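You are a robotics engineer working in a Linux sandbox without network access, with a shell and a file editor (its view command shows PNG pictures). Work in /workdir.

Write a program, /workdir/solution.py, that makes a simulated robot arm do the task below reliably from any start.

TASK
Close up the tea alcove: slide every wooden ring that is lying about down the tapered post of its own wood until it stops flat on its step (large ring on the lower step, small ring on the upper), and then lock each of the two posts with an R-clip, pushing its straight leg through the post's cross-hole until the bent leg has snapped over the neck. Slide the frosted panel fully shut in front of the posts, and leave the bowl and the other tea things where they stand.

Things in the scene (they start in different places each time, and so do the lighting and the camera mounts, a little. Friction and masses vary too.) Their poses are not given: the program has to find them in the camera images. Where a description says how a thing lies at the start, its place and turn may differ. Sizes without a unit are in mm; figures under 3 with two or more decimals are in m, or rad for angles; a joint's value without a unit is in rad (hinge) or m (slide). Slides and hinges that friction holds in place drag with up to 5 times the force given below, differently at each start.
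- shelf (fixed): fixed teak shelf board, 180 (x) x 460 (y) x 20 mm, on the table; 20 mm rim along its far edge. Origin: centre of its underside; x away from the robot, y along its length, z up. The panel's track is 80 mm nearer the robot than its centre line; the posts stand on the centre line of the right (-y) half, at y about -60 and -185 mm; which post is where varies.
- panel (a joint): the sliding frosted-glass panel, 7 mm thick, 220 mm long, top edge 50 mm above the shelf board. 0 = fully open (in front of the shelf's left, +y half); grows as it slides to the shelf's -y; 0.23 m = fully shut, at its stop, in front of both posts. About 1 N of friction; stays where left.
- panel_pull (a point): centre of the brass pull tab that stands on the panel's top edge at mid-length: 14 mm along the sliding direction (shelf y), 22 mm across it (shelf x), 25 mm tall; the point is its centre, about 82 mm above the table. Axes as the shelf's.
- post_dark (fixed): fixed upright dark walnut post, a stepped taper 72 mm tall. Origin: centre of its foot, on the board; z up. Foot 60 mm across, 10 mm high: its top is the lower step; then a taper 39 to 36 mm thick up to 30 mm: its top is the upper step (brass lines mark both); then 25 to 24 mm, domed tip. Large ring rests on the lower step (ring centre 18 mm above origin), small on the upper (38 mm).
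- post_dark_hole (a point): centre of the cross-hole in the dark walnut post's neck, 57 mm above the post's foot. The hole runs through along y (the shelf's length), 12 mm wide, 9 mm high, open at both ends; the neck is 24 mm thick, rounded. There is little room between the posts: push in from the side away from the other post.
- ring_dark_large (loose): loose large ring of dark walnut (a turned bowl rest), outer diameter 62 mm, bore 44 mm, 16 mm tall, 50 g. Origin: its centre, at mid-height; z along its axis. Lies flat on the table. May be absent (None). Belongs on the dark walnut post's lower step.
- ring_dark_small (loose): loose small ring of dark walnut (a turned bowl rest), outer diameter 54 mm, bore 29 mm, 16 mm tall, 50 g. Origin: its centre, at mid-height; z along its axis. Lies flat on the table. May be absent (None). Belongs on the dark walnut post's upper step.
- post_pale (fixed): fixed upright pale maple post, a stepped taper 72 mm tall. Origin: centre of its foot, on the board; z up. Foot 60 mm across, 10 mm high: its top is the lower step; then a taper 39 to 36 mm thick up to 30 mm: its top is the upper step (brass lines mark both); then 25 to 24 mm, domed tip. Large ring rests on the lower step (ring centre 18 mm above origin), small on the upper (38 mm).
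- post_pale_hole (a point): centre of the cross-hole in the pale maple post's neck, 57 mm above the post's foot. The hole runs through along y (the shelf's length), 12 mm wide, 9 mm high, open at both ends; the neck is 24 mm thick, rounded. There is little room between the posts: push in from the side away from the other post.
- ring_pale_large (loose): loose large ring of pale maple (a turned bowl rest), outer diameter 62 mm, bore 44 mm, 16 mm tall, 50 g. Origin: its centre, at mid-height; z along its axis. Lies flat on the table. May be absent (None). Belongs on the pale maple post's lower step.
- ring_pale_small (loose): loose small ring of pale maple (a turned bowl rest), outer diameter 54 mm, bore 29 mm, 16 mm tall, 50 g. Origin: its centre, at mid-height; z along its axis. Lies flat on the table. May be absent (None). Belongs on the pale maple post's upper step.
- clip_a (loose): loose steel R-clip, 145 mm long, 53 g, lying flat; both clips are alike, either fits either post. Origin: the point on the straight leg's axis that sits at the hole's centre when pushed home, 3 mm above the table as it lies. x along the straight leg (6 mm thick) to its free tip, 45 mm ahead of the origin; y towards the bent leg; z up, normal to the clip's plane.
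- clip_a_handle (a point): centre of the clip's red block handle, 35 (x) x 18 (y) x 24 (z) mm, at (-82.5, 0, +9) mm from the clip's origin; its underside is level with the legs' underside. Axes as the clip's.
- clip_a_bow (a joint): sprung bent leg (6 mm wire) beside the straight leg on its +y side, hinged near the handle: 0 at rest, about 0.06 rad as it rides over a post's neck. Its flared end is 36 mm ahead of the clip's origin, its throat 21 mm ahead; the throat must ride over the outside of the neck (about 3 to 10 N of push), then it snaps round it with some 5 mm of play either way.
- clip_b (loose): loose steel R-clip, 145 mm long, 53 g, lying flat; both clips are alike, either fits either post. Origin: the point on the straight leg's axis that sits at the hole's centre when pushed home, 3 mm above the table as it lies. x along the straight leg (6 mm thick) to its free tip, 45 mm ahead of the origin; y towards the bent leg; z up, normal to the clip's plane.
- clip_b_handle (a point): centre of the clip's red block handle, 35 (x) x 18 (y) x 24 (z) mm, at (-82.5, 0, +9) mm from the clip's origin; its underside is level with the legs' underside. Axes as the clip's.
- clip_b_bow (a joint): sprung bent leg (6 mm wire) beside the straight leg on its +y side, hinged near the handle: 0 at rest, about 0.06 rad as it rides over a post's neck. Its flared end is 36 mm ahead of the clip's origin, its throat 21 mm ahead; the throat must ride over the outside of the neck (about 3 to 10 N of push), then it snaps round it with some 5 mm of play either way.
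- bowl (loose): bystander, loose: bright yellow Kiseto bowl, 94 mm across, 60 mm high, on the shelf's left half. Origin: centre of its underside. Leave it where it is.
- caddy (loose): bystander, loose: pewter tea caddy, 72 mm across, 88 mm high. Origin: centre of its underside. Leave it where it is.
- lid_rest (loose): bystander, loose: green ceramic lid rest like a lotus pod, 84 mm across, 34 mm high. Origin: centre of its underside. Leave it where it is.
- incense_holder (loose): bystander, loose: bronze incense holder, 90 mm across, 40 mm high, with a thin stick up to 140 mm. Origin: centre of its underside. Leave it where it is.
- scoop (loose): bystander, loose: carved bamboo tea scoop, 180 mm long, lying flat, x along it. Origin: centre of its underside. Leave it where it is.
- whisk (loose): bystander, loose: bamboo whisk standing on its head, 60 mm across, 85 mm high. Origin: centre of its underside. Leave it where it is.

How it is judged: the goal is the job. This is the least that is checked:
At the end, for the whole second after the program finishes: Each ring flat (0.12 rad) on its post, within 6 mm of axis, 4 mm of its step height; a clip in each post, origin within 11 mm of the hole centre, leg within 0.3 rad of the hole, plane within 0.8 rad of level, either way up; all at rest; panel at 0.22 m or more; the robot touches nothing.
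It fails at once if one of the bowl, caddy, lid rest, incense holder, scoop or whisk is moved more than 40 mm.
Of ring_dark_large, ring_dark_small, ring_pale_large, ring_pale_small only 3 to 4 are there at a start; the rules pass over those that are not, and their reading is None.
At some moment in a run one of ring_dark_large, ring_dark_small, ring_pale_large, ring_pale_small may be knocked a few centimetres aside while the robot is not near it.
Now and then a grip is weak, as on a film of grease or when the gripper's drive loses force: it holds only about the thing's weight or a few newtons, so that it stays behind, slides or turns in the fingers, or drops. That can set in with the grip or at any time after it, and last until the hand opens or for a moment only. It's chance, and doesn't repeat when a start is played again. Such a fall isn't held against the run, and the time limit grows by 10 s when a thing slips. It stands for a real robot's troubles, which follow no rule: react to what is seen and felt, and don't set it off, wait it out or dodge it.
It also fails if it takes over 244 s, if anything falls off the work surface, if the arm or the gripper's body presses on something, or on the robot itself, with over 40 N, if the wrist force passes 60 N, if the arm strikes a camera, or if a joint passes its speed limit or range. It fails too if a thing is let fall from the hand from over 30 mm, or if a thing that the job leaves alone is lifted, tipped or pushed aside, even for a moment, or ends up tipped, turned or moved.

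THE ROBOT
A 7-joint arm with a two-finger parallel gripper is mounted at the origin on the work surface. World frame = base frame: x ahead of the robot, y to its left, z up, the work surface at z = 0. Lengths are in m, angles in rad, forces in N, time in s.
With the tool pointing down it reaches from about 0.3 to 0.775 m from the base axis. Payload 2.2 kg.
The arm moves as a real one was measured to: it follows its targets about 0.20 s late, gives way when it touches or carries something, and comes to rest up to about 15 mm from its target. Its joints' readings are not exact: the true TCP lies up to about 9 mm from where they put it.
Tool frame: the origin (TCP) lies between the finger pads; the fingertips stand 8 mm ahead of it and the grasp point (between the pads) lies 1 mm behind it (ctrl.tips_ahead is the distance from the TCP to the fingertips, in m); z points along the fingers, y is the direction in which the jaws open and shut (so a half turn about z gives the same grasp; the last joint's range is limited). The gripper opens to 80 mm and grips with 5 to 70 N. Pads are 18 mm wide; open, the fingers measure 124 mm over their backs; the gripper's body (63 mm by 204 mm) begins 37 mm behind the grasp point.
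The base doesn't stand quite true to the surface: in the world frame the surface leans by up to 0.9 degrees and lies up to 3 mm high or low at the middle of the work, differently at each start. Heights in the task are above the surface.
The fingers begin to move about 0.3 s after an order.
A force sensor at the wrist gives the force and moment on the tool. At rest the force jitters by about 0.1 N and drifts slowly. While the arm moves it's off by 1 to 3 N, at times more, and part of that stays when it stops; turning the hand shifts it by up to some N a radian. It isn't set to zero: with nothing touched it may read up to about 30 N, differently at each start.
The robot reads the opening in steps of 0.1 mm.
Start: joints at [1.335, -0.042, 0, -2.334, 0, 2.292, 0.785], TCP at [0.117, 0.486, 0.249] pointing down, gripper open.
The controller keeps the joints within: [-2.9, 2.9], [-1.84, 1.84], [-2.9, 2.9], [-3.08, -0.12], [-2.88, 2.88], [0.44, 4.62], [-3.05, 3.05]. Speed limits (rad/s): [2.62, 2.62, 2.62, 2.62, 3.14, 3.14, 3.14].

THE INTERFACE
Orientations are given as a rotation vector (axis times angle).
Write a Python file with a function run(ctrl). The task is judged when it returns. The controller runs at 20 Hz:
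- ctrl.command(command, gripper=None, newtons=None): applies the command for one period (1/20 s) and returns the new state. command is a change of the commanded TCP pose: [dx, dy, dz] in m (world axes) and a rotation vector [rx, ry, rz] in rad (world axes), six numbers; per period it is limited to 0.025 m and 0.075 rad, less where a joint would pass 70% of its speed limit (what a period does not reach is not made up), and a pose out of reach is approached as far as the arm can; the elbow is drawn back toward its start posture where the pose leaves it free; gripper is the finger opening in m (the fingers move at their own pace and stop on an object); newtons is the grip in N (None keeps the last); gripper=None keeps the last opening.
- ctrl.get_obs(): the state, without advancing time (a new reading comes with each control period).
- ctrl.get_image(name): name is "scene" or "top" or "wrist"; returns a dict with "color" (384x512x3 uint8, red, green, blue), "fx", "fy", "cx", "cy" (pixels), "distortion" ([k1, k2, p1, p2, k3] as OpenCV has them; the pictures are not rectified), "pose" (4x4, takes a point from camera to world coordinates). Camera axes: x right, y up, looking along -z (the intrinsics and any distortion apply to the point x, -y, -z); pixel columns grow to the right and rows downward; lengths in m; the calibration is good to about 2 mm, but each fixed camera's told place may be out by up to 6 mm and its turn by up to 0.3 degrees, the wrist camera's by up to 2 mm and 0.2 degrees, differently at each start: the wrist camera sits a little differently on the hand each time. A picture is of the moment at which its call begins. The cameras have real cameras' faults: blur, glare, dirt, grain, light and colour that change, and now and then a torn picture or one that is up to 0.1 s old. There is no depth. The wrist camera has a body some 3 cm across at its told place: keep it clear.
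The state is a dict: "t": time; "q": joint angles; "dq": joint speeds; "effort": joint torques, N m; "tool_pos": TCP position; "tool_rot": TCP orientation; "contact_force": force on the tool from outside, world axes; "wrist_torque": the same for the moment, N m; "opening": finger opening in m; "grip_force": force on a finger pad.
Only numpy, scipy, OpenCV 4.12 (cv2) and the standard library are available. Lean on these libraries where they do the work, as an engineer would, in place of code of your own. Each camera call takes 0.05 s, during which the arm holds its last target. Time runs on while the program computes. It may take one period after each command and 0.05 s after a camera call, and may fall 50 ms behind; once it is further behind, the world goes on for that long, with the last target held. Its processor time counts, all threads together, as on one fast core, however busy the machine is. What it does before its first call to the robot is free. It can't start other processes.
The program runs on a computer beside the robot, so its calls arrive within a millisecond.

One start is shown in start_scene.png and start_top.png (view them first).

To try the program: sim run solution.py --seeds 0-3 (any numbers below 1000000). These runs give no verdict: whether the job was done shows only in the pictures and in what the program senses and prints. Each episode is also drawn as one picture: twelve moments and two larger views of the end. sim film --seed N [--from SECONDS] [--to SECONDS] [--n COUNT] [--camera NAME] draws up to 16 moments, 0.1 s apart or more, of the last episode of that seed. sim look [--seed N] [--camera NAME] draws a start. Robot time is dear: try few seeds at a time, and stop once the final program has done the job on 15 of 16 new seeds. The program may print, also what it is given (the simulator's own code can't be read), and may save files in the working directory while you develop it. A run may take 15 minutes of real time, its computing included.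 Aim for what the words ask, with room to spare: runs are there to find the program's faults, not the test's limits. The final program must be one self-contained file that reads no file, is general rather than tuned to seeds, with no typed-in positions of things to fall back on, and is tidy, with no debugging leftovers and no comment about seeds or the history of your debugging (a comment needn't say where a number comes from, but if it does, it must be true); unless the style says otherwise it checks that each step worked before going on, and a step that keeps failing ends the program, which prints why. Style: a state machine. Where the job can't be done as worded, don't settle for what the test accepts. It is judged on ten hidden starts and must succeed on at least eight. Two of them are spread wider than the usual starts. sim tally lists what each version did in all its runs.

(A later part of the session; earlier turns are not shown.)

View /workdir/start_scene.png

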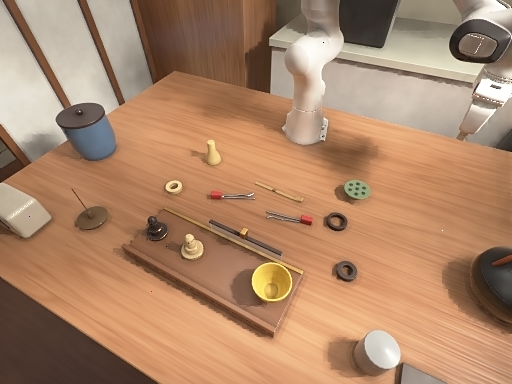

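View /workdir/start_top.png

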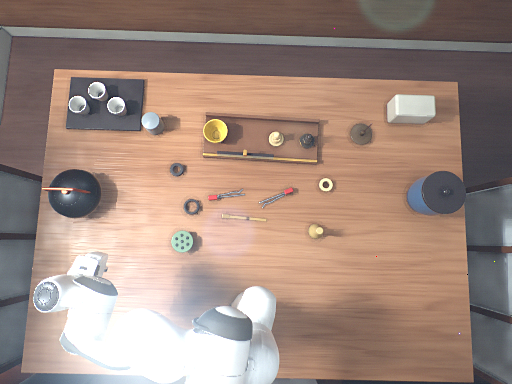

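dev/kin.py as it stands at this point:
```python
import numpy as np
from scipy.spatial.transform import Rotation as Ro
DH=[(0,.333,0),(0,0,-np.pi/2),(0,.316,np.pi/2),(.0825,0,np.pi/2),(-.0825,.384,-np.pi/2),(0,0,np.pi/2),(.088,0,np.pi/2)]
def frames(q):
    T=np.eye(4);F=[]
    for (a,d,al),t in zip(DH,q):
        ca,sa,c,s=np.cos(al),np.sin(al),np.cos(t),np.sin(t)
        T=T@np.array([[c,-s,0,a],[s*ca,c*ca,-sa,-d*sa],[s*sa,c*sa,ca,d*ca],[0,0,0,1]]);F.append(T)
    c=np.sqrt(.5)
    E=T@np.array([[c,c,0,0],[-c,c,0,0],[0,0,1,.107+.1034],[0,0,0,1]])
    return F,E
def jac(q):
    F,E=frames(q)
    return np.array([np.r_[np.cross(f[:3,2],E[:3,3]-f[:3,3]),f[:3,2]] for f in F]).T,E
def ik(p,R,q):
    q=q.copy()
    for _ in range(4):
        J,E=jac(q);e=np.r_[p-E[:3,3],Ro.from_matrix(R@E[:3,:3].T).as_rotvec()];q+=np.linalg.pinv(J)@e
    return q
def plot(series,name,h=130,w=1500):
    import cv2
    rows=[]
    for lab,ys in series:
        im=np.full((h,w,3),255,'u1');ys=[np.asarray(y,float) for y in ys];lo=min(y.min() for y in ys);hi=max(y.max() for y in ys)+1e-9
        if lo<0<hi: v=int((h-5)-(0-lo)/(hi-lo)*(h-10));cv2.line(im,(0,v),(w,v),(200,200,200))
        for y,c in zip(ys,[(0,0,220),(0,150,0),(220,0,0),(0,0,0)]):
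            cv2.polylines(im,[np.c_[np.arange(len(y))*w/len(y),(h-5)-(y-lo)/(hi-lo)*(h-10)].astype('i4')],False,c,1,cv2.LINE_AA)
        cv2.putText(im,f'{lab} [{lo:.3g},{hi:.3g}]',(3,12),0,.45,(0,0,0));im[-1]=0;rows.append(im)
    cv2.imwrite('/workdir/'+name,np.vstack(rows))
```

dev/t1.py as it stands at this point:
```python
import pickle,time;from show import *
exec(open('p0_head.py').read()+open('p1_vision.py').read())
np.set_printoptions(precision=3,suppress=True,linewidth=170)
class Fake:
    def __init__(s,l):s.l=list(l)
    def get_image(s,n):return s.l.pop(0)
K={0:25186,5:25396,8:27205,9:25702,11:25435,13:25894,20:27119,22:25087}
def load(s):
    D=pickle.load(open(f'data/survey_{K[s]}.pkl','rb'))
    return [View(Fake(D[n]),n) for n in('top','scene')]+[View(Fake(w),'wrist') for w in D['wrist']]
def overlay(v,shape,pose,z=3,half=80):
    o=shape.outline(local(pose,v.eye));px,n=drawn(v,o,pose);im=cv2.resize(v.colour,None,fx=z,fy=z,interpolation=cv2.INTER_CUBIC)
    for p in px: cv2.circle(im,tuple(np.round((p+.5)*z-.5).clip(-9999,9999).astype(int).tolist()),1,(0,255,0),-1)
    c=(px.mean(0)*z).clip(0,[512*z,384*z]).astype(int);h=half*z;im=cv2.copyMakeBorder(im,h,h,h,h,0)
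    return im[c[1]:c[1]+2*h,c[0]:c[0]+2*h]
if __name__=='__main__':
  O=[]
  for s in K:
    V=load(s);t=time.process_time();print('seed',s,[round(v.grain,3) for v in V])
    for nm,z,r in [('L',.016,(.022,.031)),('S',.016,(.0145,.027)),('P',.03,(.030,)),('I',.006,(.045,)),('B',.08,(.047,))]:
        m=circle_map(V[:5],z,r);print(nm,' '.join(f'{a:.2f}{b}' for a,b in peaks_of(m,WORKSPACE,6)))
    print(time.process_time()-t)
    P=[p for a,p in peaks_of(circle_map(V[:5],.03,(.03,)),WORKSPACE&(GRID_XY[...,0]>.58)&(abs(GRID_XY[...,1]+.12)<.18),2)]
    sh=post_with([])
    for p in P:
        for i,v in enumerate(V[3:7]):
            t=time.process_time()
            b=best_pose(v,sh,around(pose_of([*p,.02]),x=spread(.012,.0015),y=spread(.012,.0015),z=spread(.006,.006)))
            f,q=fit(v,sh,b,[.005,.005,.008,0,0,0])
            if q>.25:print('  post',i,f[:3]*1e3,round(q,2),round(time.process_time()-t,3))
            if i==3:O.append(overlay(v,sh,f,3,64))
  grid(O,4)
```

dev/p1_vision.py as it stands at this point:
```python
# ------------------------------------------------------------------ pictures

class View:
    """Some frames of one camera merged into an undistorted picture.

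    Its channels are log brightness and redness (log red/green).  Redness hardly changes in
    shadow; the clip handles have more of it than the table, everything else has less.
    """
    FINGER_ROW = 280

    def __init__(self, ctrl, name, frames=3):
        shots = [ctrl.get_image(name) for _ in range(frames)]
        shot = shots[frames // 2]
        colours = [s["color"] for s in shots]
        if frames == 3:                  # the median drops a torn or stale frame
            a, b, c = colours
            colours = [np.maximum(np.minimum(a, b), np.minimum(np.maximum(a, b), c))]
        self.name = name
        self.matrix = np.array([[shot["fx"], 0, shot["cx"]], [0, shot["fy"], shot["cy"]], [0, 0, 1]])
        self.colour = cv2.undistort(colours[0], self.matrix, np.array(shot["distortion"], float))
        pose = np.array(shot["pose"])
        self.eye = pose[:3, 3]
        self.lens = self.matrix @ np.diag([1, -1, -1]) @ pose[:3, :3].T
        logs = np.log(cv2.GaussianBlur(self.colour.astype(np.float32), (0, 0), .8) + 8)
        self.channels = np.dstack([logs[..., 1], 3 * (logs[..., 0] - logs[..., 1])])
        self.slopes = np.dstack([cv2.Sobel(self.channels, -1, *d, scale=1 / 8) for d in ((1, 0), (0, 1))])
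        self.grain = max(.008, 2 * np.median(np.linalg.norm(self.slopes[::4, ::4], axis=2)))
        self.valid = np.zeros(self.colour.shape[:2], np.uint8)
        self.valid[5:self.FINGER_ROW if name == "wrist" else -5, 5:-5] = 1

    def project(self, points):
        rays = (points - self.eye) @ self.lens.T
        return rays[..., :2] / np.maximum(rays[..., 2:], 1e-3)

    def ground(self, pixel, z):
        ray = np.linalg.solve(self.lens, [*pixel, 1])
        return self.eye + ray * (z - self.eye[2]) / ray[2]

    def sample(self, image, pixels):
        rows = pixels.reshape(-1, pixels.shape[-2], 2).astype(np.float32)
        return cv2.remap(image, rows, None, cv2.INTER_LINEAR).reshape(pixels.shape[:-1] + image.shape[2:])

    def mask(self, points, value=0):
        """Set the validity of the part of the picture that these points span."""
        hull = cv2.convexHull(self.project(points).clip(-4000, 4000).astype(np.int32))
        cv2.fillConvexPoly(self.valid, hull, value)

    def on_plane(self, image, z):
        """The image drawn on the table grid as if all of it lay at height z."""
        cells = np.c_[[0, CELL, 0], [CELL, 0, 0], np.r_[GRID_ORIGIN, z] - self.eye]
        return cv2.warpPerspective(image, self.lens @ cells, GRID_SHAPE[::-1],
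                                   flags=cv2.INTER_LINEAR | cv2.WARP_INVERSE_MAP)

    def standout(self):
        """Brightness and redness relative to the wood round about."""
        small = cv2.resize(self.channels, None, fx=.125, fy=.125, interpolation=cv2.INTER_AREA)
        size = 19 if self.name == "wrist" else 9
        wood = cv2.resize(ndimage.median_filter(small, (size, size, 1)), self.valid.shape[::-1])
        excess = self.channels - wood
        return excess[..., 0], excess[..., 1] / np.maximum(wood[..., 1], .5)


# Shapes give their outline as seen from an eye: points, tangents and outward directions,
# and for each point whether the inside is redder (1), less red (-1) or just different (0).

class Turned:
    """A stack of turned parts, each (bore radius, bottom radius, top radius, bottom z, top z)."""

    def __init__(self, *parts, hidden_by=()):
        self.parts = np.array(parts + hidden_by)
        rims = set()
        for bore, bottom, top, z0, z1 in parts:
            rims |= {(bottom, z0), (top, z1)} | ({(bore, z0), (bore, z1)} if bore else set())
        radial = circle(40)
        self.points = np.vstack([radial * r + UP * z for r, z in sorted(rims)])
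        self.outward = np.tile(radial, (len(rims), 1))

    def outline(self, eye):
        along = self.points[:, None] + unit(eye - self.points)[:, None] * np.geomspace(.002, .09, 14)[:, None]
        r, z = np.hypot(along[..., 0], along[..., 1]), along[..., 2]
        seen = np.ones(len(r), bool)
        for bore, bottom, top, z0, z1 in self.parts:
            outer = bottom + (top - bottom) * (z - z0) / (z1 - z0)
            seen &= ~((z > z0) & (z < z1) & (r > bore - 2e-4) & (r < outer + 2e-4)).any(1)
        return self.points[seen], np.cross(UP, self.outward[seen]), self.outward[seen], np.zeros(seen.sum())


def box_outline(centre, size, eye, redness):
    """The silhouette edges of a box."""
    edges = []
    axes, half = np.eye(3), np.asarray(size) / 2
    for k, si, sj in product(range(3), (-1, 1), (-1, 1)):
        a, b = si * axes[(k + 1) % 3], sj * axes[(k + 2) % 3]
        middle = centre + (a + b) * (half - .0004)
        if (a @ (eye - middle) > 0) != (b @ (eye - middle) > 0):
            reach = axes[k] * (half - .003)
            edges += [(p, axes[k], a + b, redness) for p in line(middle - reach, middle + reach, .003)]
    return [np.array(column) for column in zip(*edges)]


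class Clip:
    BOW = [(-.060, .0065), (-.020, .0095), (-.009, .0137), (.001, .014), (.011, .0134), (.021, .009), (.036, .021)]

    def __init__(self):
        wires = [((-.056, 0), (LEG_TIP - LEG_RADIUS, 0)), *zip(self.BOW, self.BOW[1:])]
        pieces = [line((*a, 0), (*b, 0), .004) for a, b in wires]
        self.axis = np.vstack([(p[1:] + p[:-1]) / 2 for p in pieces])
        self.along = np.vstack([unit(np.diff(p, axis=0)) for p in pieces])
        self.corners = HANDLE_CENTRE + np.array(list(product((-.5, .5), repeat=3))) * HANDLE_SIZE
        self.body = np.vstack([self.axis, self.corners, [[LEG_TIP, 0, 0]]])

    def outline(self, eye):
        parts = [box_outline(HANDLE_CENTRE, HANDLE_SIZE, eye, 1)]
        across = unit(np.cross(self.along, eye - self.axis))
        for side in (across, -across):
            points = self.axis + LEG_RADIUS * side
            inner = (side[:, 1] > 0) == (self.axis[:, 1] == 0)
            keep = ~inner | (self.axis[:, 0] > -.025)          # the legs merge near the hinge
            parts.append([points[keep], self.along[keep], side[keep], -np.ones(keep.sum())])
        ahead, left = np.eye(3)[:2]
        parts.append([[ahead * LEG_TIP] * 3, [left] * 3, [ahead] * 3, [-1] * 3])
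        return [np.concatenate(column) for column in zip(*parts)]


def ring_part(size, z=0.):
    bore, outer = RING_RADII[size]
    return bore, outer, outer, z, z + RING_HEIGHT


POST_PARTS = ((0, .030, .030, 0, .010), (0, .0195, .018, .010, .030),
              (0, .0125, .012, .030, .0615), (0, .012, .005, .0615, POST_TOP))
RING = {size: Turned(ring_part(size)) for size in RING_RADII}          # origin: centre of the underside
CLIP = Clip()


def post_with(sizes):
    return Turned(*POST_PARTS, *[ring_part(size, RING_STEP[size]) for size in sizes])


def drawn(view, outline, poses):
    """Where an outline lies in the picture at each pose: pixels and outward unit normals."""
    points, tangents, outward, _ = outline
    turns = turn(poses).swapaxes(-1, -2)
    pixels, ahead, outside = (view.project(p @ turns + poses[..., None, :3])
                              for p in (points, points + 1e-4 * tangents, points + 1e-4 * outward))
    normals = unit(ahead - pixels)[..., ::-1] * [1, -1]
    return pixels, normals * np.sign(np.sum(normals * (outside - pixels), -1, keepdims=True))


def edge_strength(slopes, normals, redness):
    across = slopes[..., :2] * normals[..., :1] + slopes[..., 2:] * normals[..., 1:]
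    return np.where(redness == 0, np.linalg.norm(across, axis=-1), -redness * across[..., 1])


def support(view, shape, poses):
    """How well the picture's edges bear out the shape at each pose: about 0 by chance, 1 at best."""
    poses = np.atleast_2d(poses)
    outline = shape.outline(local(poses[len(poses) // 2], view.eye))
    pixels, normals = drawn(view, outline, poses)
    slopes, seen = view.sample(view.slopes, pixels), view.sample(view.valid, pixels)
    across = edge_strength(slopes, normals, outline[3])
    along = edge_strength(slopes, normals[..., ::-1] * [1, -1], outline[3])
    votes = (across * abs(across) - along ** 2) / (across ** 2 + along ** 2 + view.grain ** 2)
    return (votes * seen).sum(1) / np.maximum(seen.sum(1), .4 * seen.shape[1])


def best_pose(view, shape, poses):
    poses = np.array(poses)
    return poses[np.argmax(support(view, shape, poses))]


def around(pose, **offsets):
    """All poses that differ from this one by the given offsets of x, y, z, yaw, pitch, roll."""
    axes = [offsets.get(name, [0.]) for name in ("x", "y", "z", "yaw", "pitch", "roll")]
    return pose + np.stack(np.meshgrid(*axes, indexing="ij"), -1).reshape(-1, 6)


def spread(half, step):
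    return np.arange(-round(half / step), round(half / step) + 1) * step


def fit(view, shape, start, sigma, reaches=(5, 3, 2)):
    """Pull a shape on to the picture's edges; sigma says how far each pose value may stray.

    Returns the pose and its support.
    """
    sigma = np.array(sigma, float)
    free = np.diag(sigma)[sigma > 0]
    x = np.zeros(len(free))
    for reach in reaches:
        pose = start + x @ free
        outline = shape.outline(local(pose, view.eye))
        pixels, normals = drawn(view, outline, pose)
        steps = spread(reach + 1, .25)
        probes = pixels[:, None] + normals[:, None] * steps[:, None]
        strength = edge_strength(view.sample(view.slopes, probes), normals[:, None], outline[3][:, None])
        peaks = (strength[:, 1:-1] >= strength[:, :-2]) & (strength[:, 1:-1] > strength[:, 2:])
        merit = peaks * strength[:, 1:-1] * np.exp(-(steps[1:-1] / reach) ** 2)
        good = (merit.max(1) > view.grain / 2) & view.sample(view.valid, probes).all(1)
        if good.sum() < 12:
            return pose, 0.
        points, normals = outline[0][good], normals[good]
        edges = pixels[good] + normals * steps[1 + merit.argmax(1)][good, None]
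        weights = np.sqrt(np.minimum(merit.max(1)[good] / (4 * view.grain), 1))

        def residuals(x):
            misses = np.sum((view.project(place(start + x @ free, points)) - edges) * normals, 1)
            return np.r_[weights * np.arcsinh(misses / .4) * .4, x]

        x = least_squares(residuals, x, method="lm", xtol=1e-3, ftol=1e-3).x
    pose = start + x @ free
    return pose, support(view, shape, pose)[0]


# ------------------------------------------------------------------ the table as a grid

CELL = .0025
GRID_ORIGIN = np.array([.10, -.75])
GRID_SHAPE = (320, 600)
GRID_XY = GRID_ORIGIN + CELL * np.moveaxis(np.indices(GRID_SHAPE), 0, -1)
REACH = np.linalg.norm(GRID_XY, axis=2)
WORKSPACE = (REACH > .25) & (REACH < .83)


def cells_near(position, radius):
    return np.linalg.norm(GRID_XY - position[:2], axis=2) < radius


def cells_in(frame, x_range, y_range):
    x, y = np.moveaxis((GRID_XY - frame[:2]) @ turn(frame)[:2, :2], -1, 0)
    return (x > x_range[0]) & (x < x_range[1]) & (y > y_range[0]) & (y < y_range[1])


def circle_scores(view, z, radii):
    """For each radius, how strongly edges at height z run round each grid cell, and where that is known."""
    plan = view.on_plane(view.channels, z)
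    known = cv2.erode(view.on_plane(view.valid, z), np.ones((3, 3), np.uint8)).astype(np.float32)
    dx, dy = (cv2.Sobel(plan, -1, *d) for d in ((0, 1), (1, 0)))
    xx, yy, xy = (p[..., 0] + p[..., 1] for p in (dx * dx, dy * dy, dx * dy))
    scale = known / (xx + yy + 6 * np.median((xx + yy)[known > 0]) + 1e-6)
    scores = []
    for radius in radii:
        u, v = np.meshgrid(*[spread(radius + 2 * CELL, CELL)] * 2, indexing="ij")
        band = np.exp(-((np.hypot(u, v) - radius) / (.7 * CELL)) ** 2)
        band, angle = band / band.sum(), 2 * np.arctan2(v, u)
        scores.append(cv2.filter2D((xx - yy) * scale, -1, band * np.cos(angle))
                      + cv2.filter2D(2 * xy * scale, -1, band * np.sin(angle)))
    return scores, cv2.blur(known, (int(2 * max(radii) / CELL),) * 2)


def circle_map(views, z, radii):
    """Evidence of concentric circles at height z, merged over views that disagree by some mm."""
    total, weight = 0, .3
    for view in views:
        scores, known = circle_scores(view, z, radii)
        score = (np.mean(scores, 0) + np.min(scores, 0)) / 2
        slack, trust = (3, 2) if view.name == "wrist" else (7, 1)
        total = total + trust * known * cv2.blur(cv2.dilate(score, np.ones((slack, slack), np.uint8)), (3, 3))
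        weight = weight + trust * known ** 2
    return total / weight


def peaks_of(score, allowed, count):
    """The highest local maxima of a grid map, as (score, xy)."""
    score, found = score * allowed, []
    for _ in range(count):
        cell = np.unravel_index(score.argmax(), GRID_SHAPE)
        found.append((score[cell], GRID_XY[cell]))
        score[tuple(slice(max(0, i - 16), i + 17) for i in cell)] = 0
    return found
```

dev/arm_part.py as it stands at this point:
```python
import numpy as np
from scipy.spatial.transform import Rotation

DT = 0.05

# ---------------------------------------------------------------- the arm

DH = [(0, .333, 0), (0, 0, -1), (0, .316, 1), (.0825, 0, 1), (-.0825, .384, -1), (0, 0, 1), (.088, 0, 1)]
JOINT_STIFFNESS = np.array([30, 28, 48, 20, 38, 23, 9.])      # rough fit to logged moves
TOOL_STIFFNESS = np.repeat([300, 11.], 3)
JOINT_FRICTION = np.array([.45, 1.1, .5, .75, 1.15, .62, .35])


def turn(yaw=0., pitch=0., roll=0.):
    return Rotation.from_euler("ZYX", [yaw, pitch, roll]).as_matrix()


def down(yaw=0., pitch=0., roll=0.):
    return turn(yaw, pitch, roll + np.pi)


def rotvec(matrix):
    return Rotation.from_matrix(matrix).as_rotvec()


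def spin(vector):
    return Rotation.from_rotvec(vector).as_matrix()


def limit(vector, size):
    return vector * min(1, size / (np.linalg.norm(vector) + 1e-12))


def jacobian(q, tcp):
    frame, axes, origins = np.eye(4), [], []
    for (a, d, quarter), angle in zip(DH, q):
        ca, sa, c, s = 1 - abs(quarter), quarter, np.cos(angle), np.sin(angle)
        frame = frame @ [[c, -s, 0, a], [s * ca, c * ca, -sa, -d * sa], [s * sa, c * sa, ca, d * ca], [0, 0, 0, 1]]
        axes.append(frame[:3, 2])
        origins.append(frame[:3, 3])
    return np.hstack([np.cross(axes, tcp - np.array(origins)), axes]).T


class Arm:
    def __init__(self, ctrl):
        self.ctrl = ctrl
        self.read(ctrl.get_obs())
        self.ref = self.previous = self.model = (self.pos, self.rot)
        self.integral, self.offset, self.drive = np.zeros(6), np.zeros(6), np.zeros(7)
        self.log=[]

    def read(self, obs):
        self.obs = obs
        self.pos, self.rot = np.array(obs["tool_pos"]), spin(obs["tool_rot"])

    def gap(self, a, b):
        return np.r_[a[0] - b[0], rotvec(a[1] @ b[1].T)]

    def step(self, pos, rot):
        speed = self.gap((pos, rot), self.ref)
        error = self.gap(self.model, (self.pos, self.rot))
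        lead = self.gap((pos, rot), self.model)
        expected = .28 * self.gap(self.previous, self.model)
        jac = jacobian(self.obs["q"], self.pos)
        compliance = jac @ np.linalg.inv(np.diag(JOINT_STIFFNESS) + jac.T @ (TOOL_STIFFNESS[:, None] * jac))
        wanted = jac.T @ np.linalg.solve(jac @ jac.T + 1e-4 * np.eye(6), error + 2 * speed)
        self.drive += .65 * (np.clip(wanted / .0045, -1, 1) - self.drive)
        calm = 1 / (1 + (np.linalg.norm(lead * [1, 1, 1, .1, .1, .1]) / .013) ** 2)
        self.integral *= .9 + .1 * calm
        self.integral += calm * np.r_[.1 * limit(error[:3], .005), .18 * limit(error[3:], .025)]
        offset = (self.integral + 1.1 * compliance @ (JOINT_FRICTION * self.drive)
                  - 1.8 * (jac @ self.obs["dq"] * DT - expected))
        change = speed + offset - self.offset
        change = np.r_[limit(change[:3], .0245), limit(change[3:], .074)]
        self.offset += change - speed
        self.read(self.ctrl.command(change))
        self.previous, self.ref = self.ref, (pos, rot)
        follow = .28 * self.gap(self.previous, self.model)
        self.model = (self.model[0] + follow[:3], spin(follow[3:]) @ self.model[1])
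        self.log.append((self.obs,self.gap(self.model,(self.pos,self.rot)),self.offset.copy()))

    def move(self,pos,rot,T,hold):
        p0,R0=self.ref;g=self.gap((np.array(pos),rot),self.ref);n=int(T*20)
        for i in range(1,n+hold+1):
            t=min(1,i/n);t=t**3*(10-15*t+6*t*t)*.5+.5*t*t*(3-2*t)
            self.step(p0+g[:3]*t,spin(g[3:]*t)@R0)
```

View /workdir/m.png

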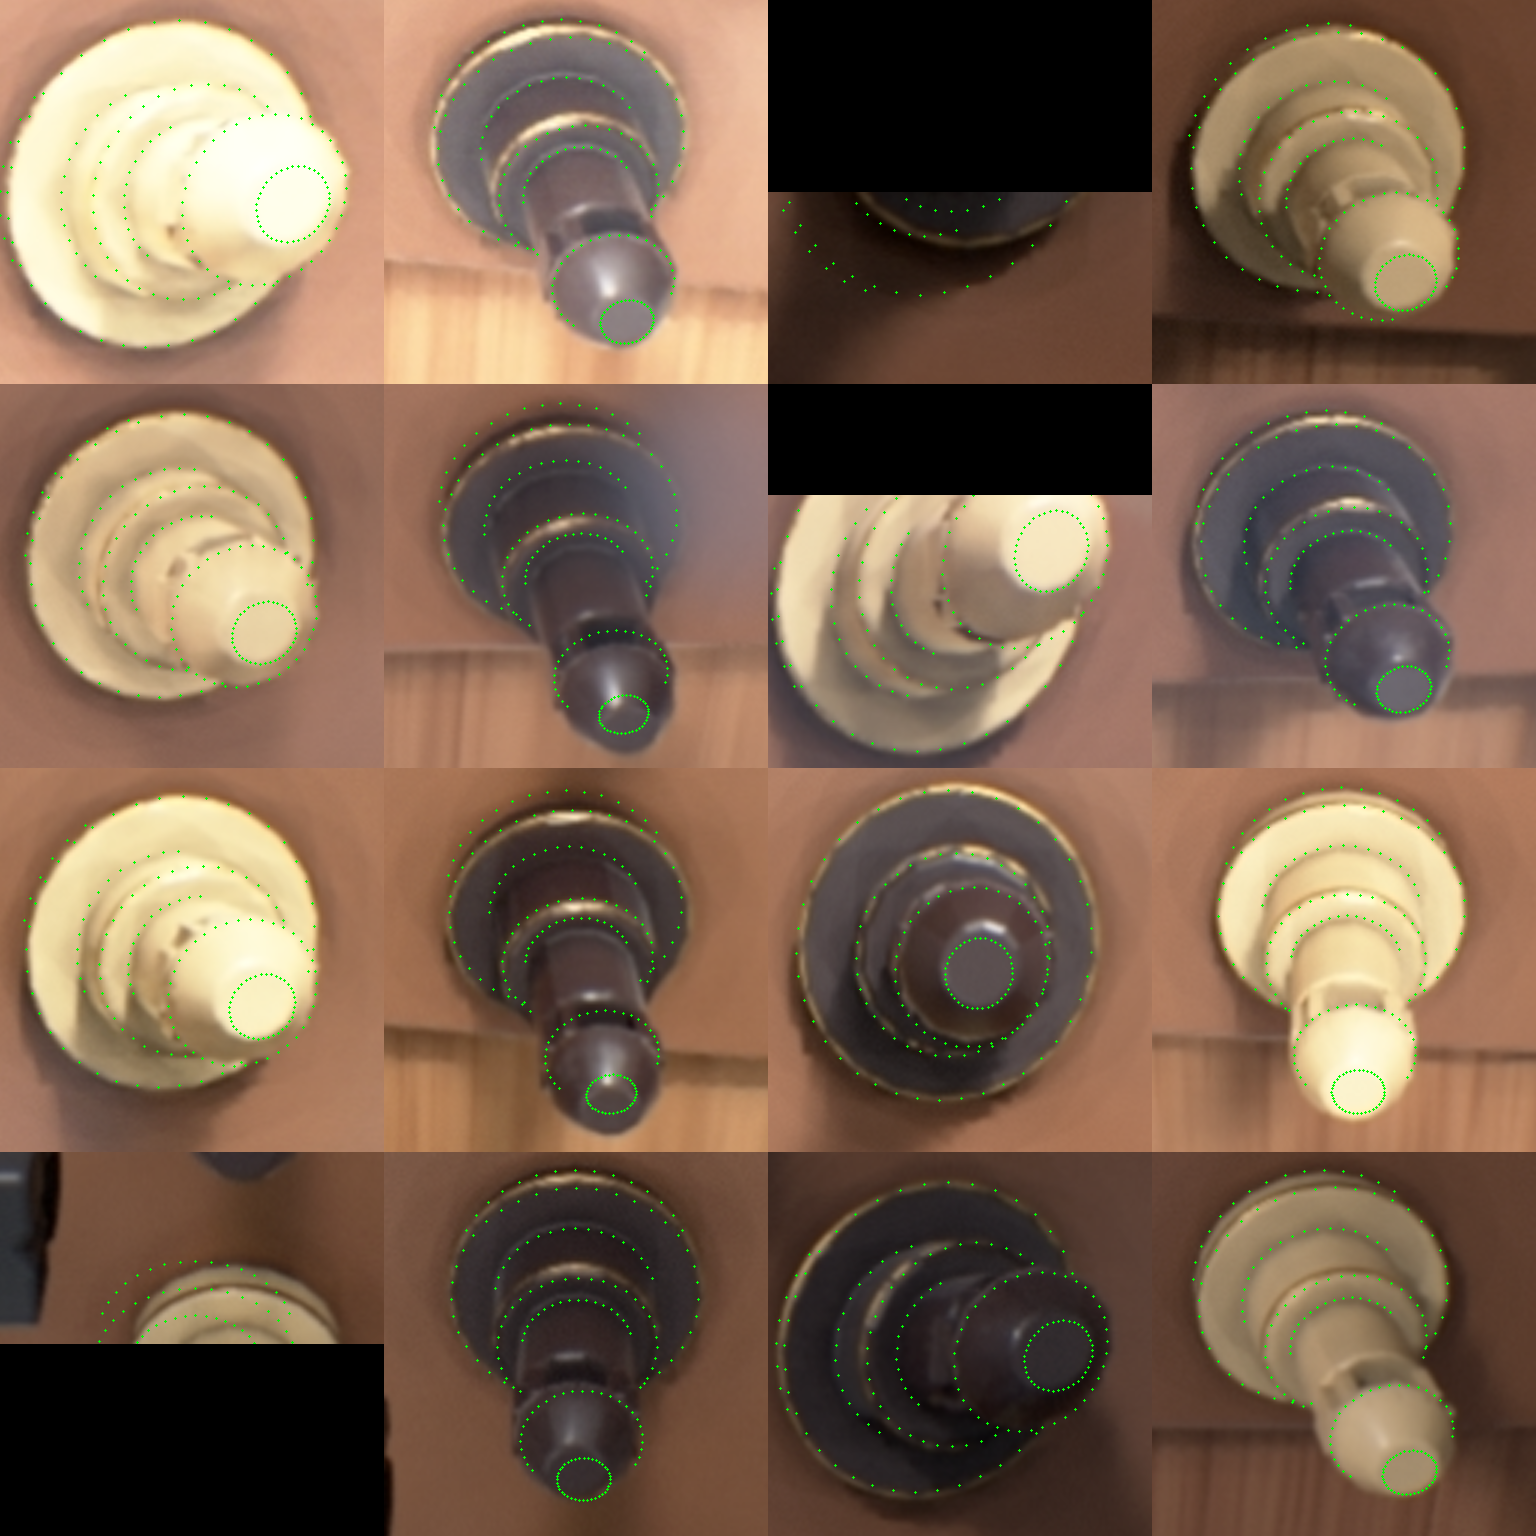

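```bash
cd /workdir/dev; python3 - <<'E'
s=open('p1_vision.py').read()
a=s.index('# Shapes give their');b=s.index('def drawn(')
s=s[:a]+'''# A shape's outline(eye) gives the edges seen from a point in the shape's own frame: points,
# tangents, outward directions, and how brightness and redness change on stepping outward.

CONTRAST = {"pale": (-.8, .6), "dark": (.7, .7), "steel": (0, 1.), "red": (0, -1.)}


class Turned:
    """Turned wood.  rims: (radius, z, +1 outer or -1 bore); solids: (bore, bottom r, top r, bottom z, top z)."""

    def __init__(self, wood, rims, solids, silhouette_only=False):
        radial = circle(48)
        self.points = np.vstack([radial * r + UP * z for r, z, _ in rims])
        self.outward = np.vstack([radial * side for _, _, side in rims])
        self.solids, self.contrast, self.silhouette_only = solids, CONTRAST[wood], silhouette_only

    def outline(self, eye):
        steps = np.geomspace(.001, .08, 14)
        steps = np.r_[steps, -steps[:10]] if self.silhouette_only else steps
        rays = (self.points + 1e-4 * self.outward)[:, None] + unit(eye - self.points)[:, None] * steps[:, None]
        r, z = np.hypot(rays[..., 0], rays[..., 1]), rays[..., 2]
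        seen = np.ones(len(r), bool)
        for bore, bottom, top, z0, z1 in self.solids:
            seen &= ~((z > z0) & (z < z1) & (r > bore) & (r < bottom + (top - bottom) * (z - z0) / (z1 - z0))).any(1)
        outward = self.outward[seen]
        return self.points[seen], np.cross(UP, outward), outward, np.tile(self.contrast, (len(outward), 1))


POST_SOLIDS = [(0, .029, .029, 0, .010), (0, .0195, .017, .010, .030),
               (0, .0125, .012, .030, .0615), (0, .012, .005, .0615, POST_TOP)]


def ring_solid(size, z=0.):
    bore, outer = RING_RADII[size]
    return bore, outer, outer, z, z + RING_HEIGHT


def ring_shape(wood, size, on_post=False):
    """Origin: centre of the underside.  Pale wood shows its lit top face best, dark wood its silhouette."""
    bore, outer = RING_RADII[size]
    faces = [RING_HEIGHT] + [0.] * (wood == "dark")
    rims = [(outer, z, 1) for z in faces] + [(bore, z, -1) for z in faces if not on_post]
    return Turned(wood, rims, [ring_solid(size)], silhouette_only=wood == "dark")


def post_shape(wood):
    """On the dark post the clearest edges are the inner sides of the brass lines."""
    if wood == "dark":
        return Turned(wood, [(.0293, .010, 1), (.0173, .030, 1)], POST_SOLIDS)
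    return Turned(wood, [(.030, .010, 1), (.018, .030, 1), (.005, POST_TOP, 1)], POST_SOLIDS)


def box_outline(centre, size, eye, contrast):
    """The silhouette edges of a box."""
    edges = []
    axes, half = np.eye(3), np.asarray(size) / 2
    for k, si, sj in product(range(3), (-1, 1), (-1, 1)):
        a, b = si * axes[(k + 1) % 3], sj * axes[(k + 2) % 3]
        middle = centre + (a + b) * (half - .0004)
        if (a @ (eye - middle) > 0) != (b @ (eye - middle) > 0):
            reach = axes[k] * (half - .003)
            edges += [(p, axes[k], a + b, contrast) for p in line(middle - reach, middle + reach, .003)]
    return [np.array(column) for column in zip(*edges)]


class ClipShape:
    BOW = [(-.060, .0065), (-.020, .0095), (-.009, .0137), (.001, .014), (.011, .0134), (.021, .009), (.036, .021)]

    def __init__(self):
        wires = [((-.056, 0), (LEG_TIP - LEG_RADIUS, 0)), *zip(self.BOW, self.BOW[1:])]
        pieces = [line((*a, 0), (*b, 0), .004) for a, b in wires]
        self.axis = np.vstack([(p[1:] + p[:-1]) / 2 for p in pieces])
        self.along = np.vstack([unit(np.diff(p, axis=0)) for p in pieces])
        self.corners = HANDLE_CENTRE + np.array(list(product((-.5, .5), repeat=3))) * HANDLE_SIZE
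        self.body = np.vstack([self.axis, self.corners, [[LEG_TIP, 0, 0]]])

    def outline(self, eye):
        parts = [box_outline(HANDLE_CENTRE, HANDLE_SIZE, eye, CONTRAST["red"])]
        across = unit(np.cross(self.along, eye - self.axis))
        for side in (across, -across):
            points = self.axis + LEG_RADIUS * side
            inner = (side[:, 1] > 0) == (self.axis[:, 1] == 0)
            keep = ~inner | (self.axis[:, 0] > -.025)          # the legs merge near the hinge
            parts.append([points[keep], self.along[keep], side[keep], [CONTRAST["steel"]] * keep.sum()])
        ahead, left = np.eye(3)[:2]
        parts.append([[ahead * LEG_TIP] * 3, [left] * 3, [ahead] * 3, [CONTRAST["steel"]] * 3])
        return [np.concatenate(column) for column in zip(*parts)]


CLIP = ClipShape()


'''+s[b:]
s=s.replace('''def edge_strength(slopes, normals, redness):
    across = slopes[..., :2] * normals[..., :1] + slopes[..., 2:] * normals[..., 1:]
    return np.where(redness == 0, np.linalg.norm(across, axis=-1), -redness * across[..., 1])''','''def edge_strength(slopes, normals, contrast):
    return np.sum((slopes[..., :2] * normals[..., :1] + slopes[..., 2:] * normals[..., 1:]) * contrast, -1)''')
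s=s.replace("votes = (across * abs(across) - along ** 2) / (across ** 2 + along ** 2 + view.grain ** 2)","votes = across * abs(across) / (across ** 2 + 3 * along ** 2 + view.grain ** 2)")
open('p1_vision.py','w').write(s)
E
cd ..; sed 's/1.1 \* compliance/1.25 * compliance/; s/- 1.8 \* (jac/- 2.2 * (jac/; s/\[.1 \* limit/[.12 * limit/; s/, .18 \* limit/, .21 * limit/' dev/arm_part.py > dev/probe5.py; cat >> dev/probe5.py <<'E'
import pickle
def run(ctrl):
    key=int(abs(ctrl.get_image('top')['pose'][:3].sum())*1e4)
    P=np.array({25894:[.655,-.036,0],25435:[.689,-.056,0]}[key])
    a=Arm(ctrl);W=[]
    def look(p,R,T):
        a.move(p,R,T,16);W.append(([ctrl.get_image('wrist') for _ in range(3)],ctrl.get_obs()));a.read(ctrl.get_obs())
    a.move([.5,.1,.25],down(0),2,0)
    c=P+[.024,.06,.13]
    look(c,down(-1.57),2)
    for d in ([.04,0,0],[-.04,0,0],[0,.04,0],[0,-.04,0],[0,0,.08]):
        look(c+d,down(-1.57),.7);look(c,down(-1.57),.7)
    look(P+[-.06,-.024,.13],down(0),1.7)
    look(P+[-.024,-.06,.13],down(1.57),1.7)
    pickle.dump((W,a.log,P),open(f'dev/data/rep_{key}.pkl','wb'))
E
sim run dev/probe5.py --seeds 11,13 | grep -v drawn; cd dev; cat > t2.py <<'E'
from t1 import *
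from kin import plot
O=[];S=[]
for k,wood in((25894,'dark'),(25435,'pale')):
    W,log,P=pickle.load(open(f'data/rep_{k}.pkl','rb'));sh=post_shape(wood)
    e=np.array([l[1] for l in log])*1e3;S+=[('p',e[:,:3].T.clip(-6,6)),('r',e[:,3:].T.clip(-30,30))]
    for i,(w,o) in enumerate(W):
        v=View(Fake(w),'wrist')
        b=best_pose(v,sh,around(pose_of([*P[:2],.02]),x=spread(.012,.001),y=spread(.012,.001),z=spread(.006,.006)))
        f,q=fit(v,sh,b,[.005,.005,.008,0,0,0]);g,_=fit(v,sh,at_height(f,.02),[.005,.005,0,0,0,0])
        print(i,(o['tool_pos']-P)*1e3,f[:3]*1e3,round(q,2),g[:2]*1e3)
        if i in(0,1,7,9):O.append(overlay(v,sh,f,2,96))
grid(O,4);plot(S,'m2.png')
E
python3 t2.py
```

View /workdir/m.png

View /workdir/m2.png

```text
seed 11: ran (28.1 s)
  peaks (forces smoothed over 0.04 s; joint_speed as a share of its limit): {'wrist_N': 1.31, 'joint_speed': 0.49}
seed 13: ran (28.1 s)
  peaks (forces smoothed over 0.04 s; joint_speed as a share of its limit): {'wrist_N': 1.31, 'joint_speed': 0.49}
2 run
0 [ 24.922  58.186 130.792] [652.892 -34.091  20.857] 0.58 [652.732 -34.092]
1 [ 63.912  61.11  129.231] [652.515 -33.894  20.644] 0.7 [652.224 -33.856]
2 [ 22.832  59.262 129.473] [653.388 -34.067  21.274] 0.7 [653.159 -34.073]
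3 [-16.489  60.17  129.469] [653.991 -33.842  22.003] 0.68 [653.936 -33.71 ]
4 [ 23.952  59.778 129.644] [653.523 -33.875  21.612] 0.72 [653.242 -33.897]
5 [ 23.631  99.417 129.284] [653.479 -33.724  22.534] 0.79 [652.828 -33.617]
6 [ 24.181  60.711 129.564] [653.62  -33.867  21.739] 0.71 [653.281 -33.909]
7 [ 23.843  20.495 129.125] [653.526 -33.791  20.771] 0.76 [653.363 -33.618]
8 [ 23.6    59.724 129.109] [653.541 -33.862  21.607] 0.73 [653.323 -33.869]
9 [ 24.203  60.15  209.373] [654.257 -35.807  18.463] 0.66 [654.543 -35.857]
10 [ 23.96   59.925 130.702] [653.602 -33.856  21.543] 0.71 [653.345 -33.829]
11 [-59.753 -24.645 129.568] [654.917 -34.601  21.601] 0.61 [654.888 -34.561]
12 [-24.787 -59.274 127.794] [655.481 -34.291  20.339] 0.69 [655.528 -34.328]
0 [ 24.7    62.754 130.556] [688.655 -52.477  25.618] 0.49 [687.091 -51.001]
1 [ 63.813  59.824 128.91 ] [688.047 -51.99   22.246] 0.58 [687.021 -51.824]
2 [ 22.57   60.556 129.671] [688.576 -51.978  24.72 ] 0.46 [687.139 -50.983]
3 [-16.453  60.669 129.666] [688.605 -52.072  23.394] 0.34 [687.859 -51.205]
4 [ 24.037  59.435 129.68 ] [688.65  -51.981  24.385] 0.45 [688.146 -51.268]
5 [ 23.746 100.84  129.663] [688.506 -51.206  22.123] 0.43 [688.098 -51.011]
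6 [ 24.24   60.898 129.501] [688.736 -51.865  24.532] 0.44 [688.283 -51.285]
7 [ 23.418  20.871 129.6  ] [689.458 -53.344  29.212] 0.41 [687.955 -51.763]
8 [ 24.273  59.374 129.588] [688.749 -52.015  24.647] 0.45 [687.209 -50.979]
9 [ 24.142  60.226 209.043] [690.033 -53.86   25.668] 0.48 [688.577 -53.129]
10 [ 23.776  60.008 130.86 ] [688.739 -51.935  24.772] 0.44 [687.205 -51.064]
11 [-60.603 -25.54  128.805] [687.281 -54.25   22.64 ] 0.4 [686.413 -53.711]
12 [-24.249 -58.391 127.517] [688.377 -55.738  20.416] 0.57 [688.523 -55.728]
```

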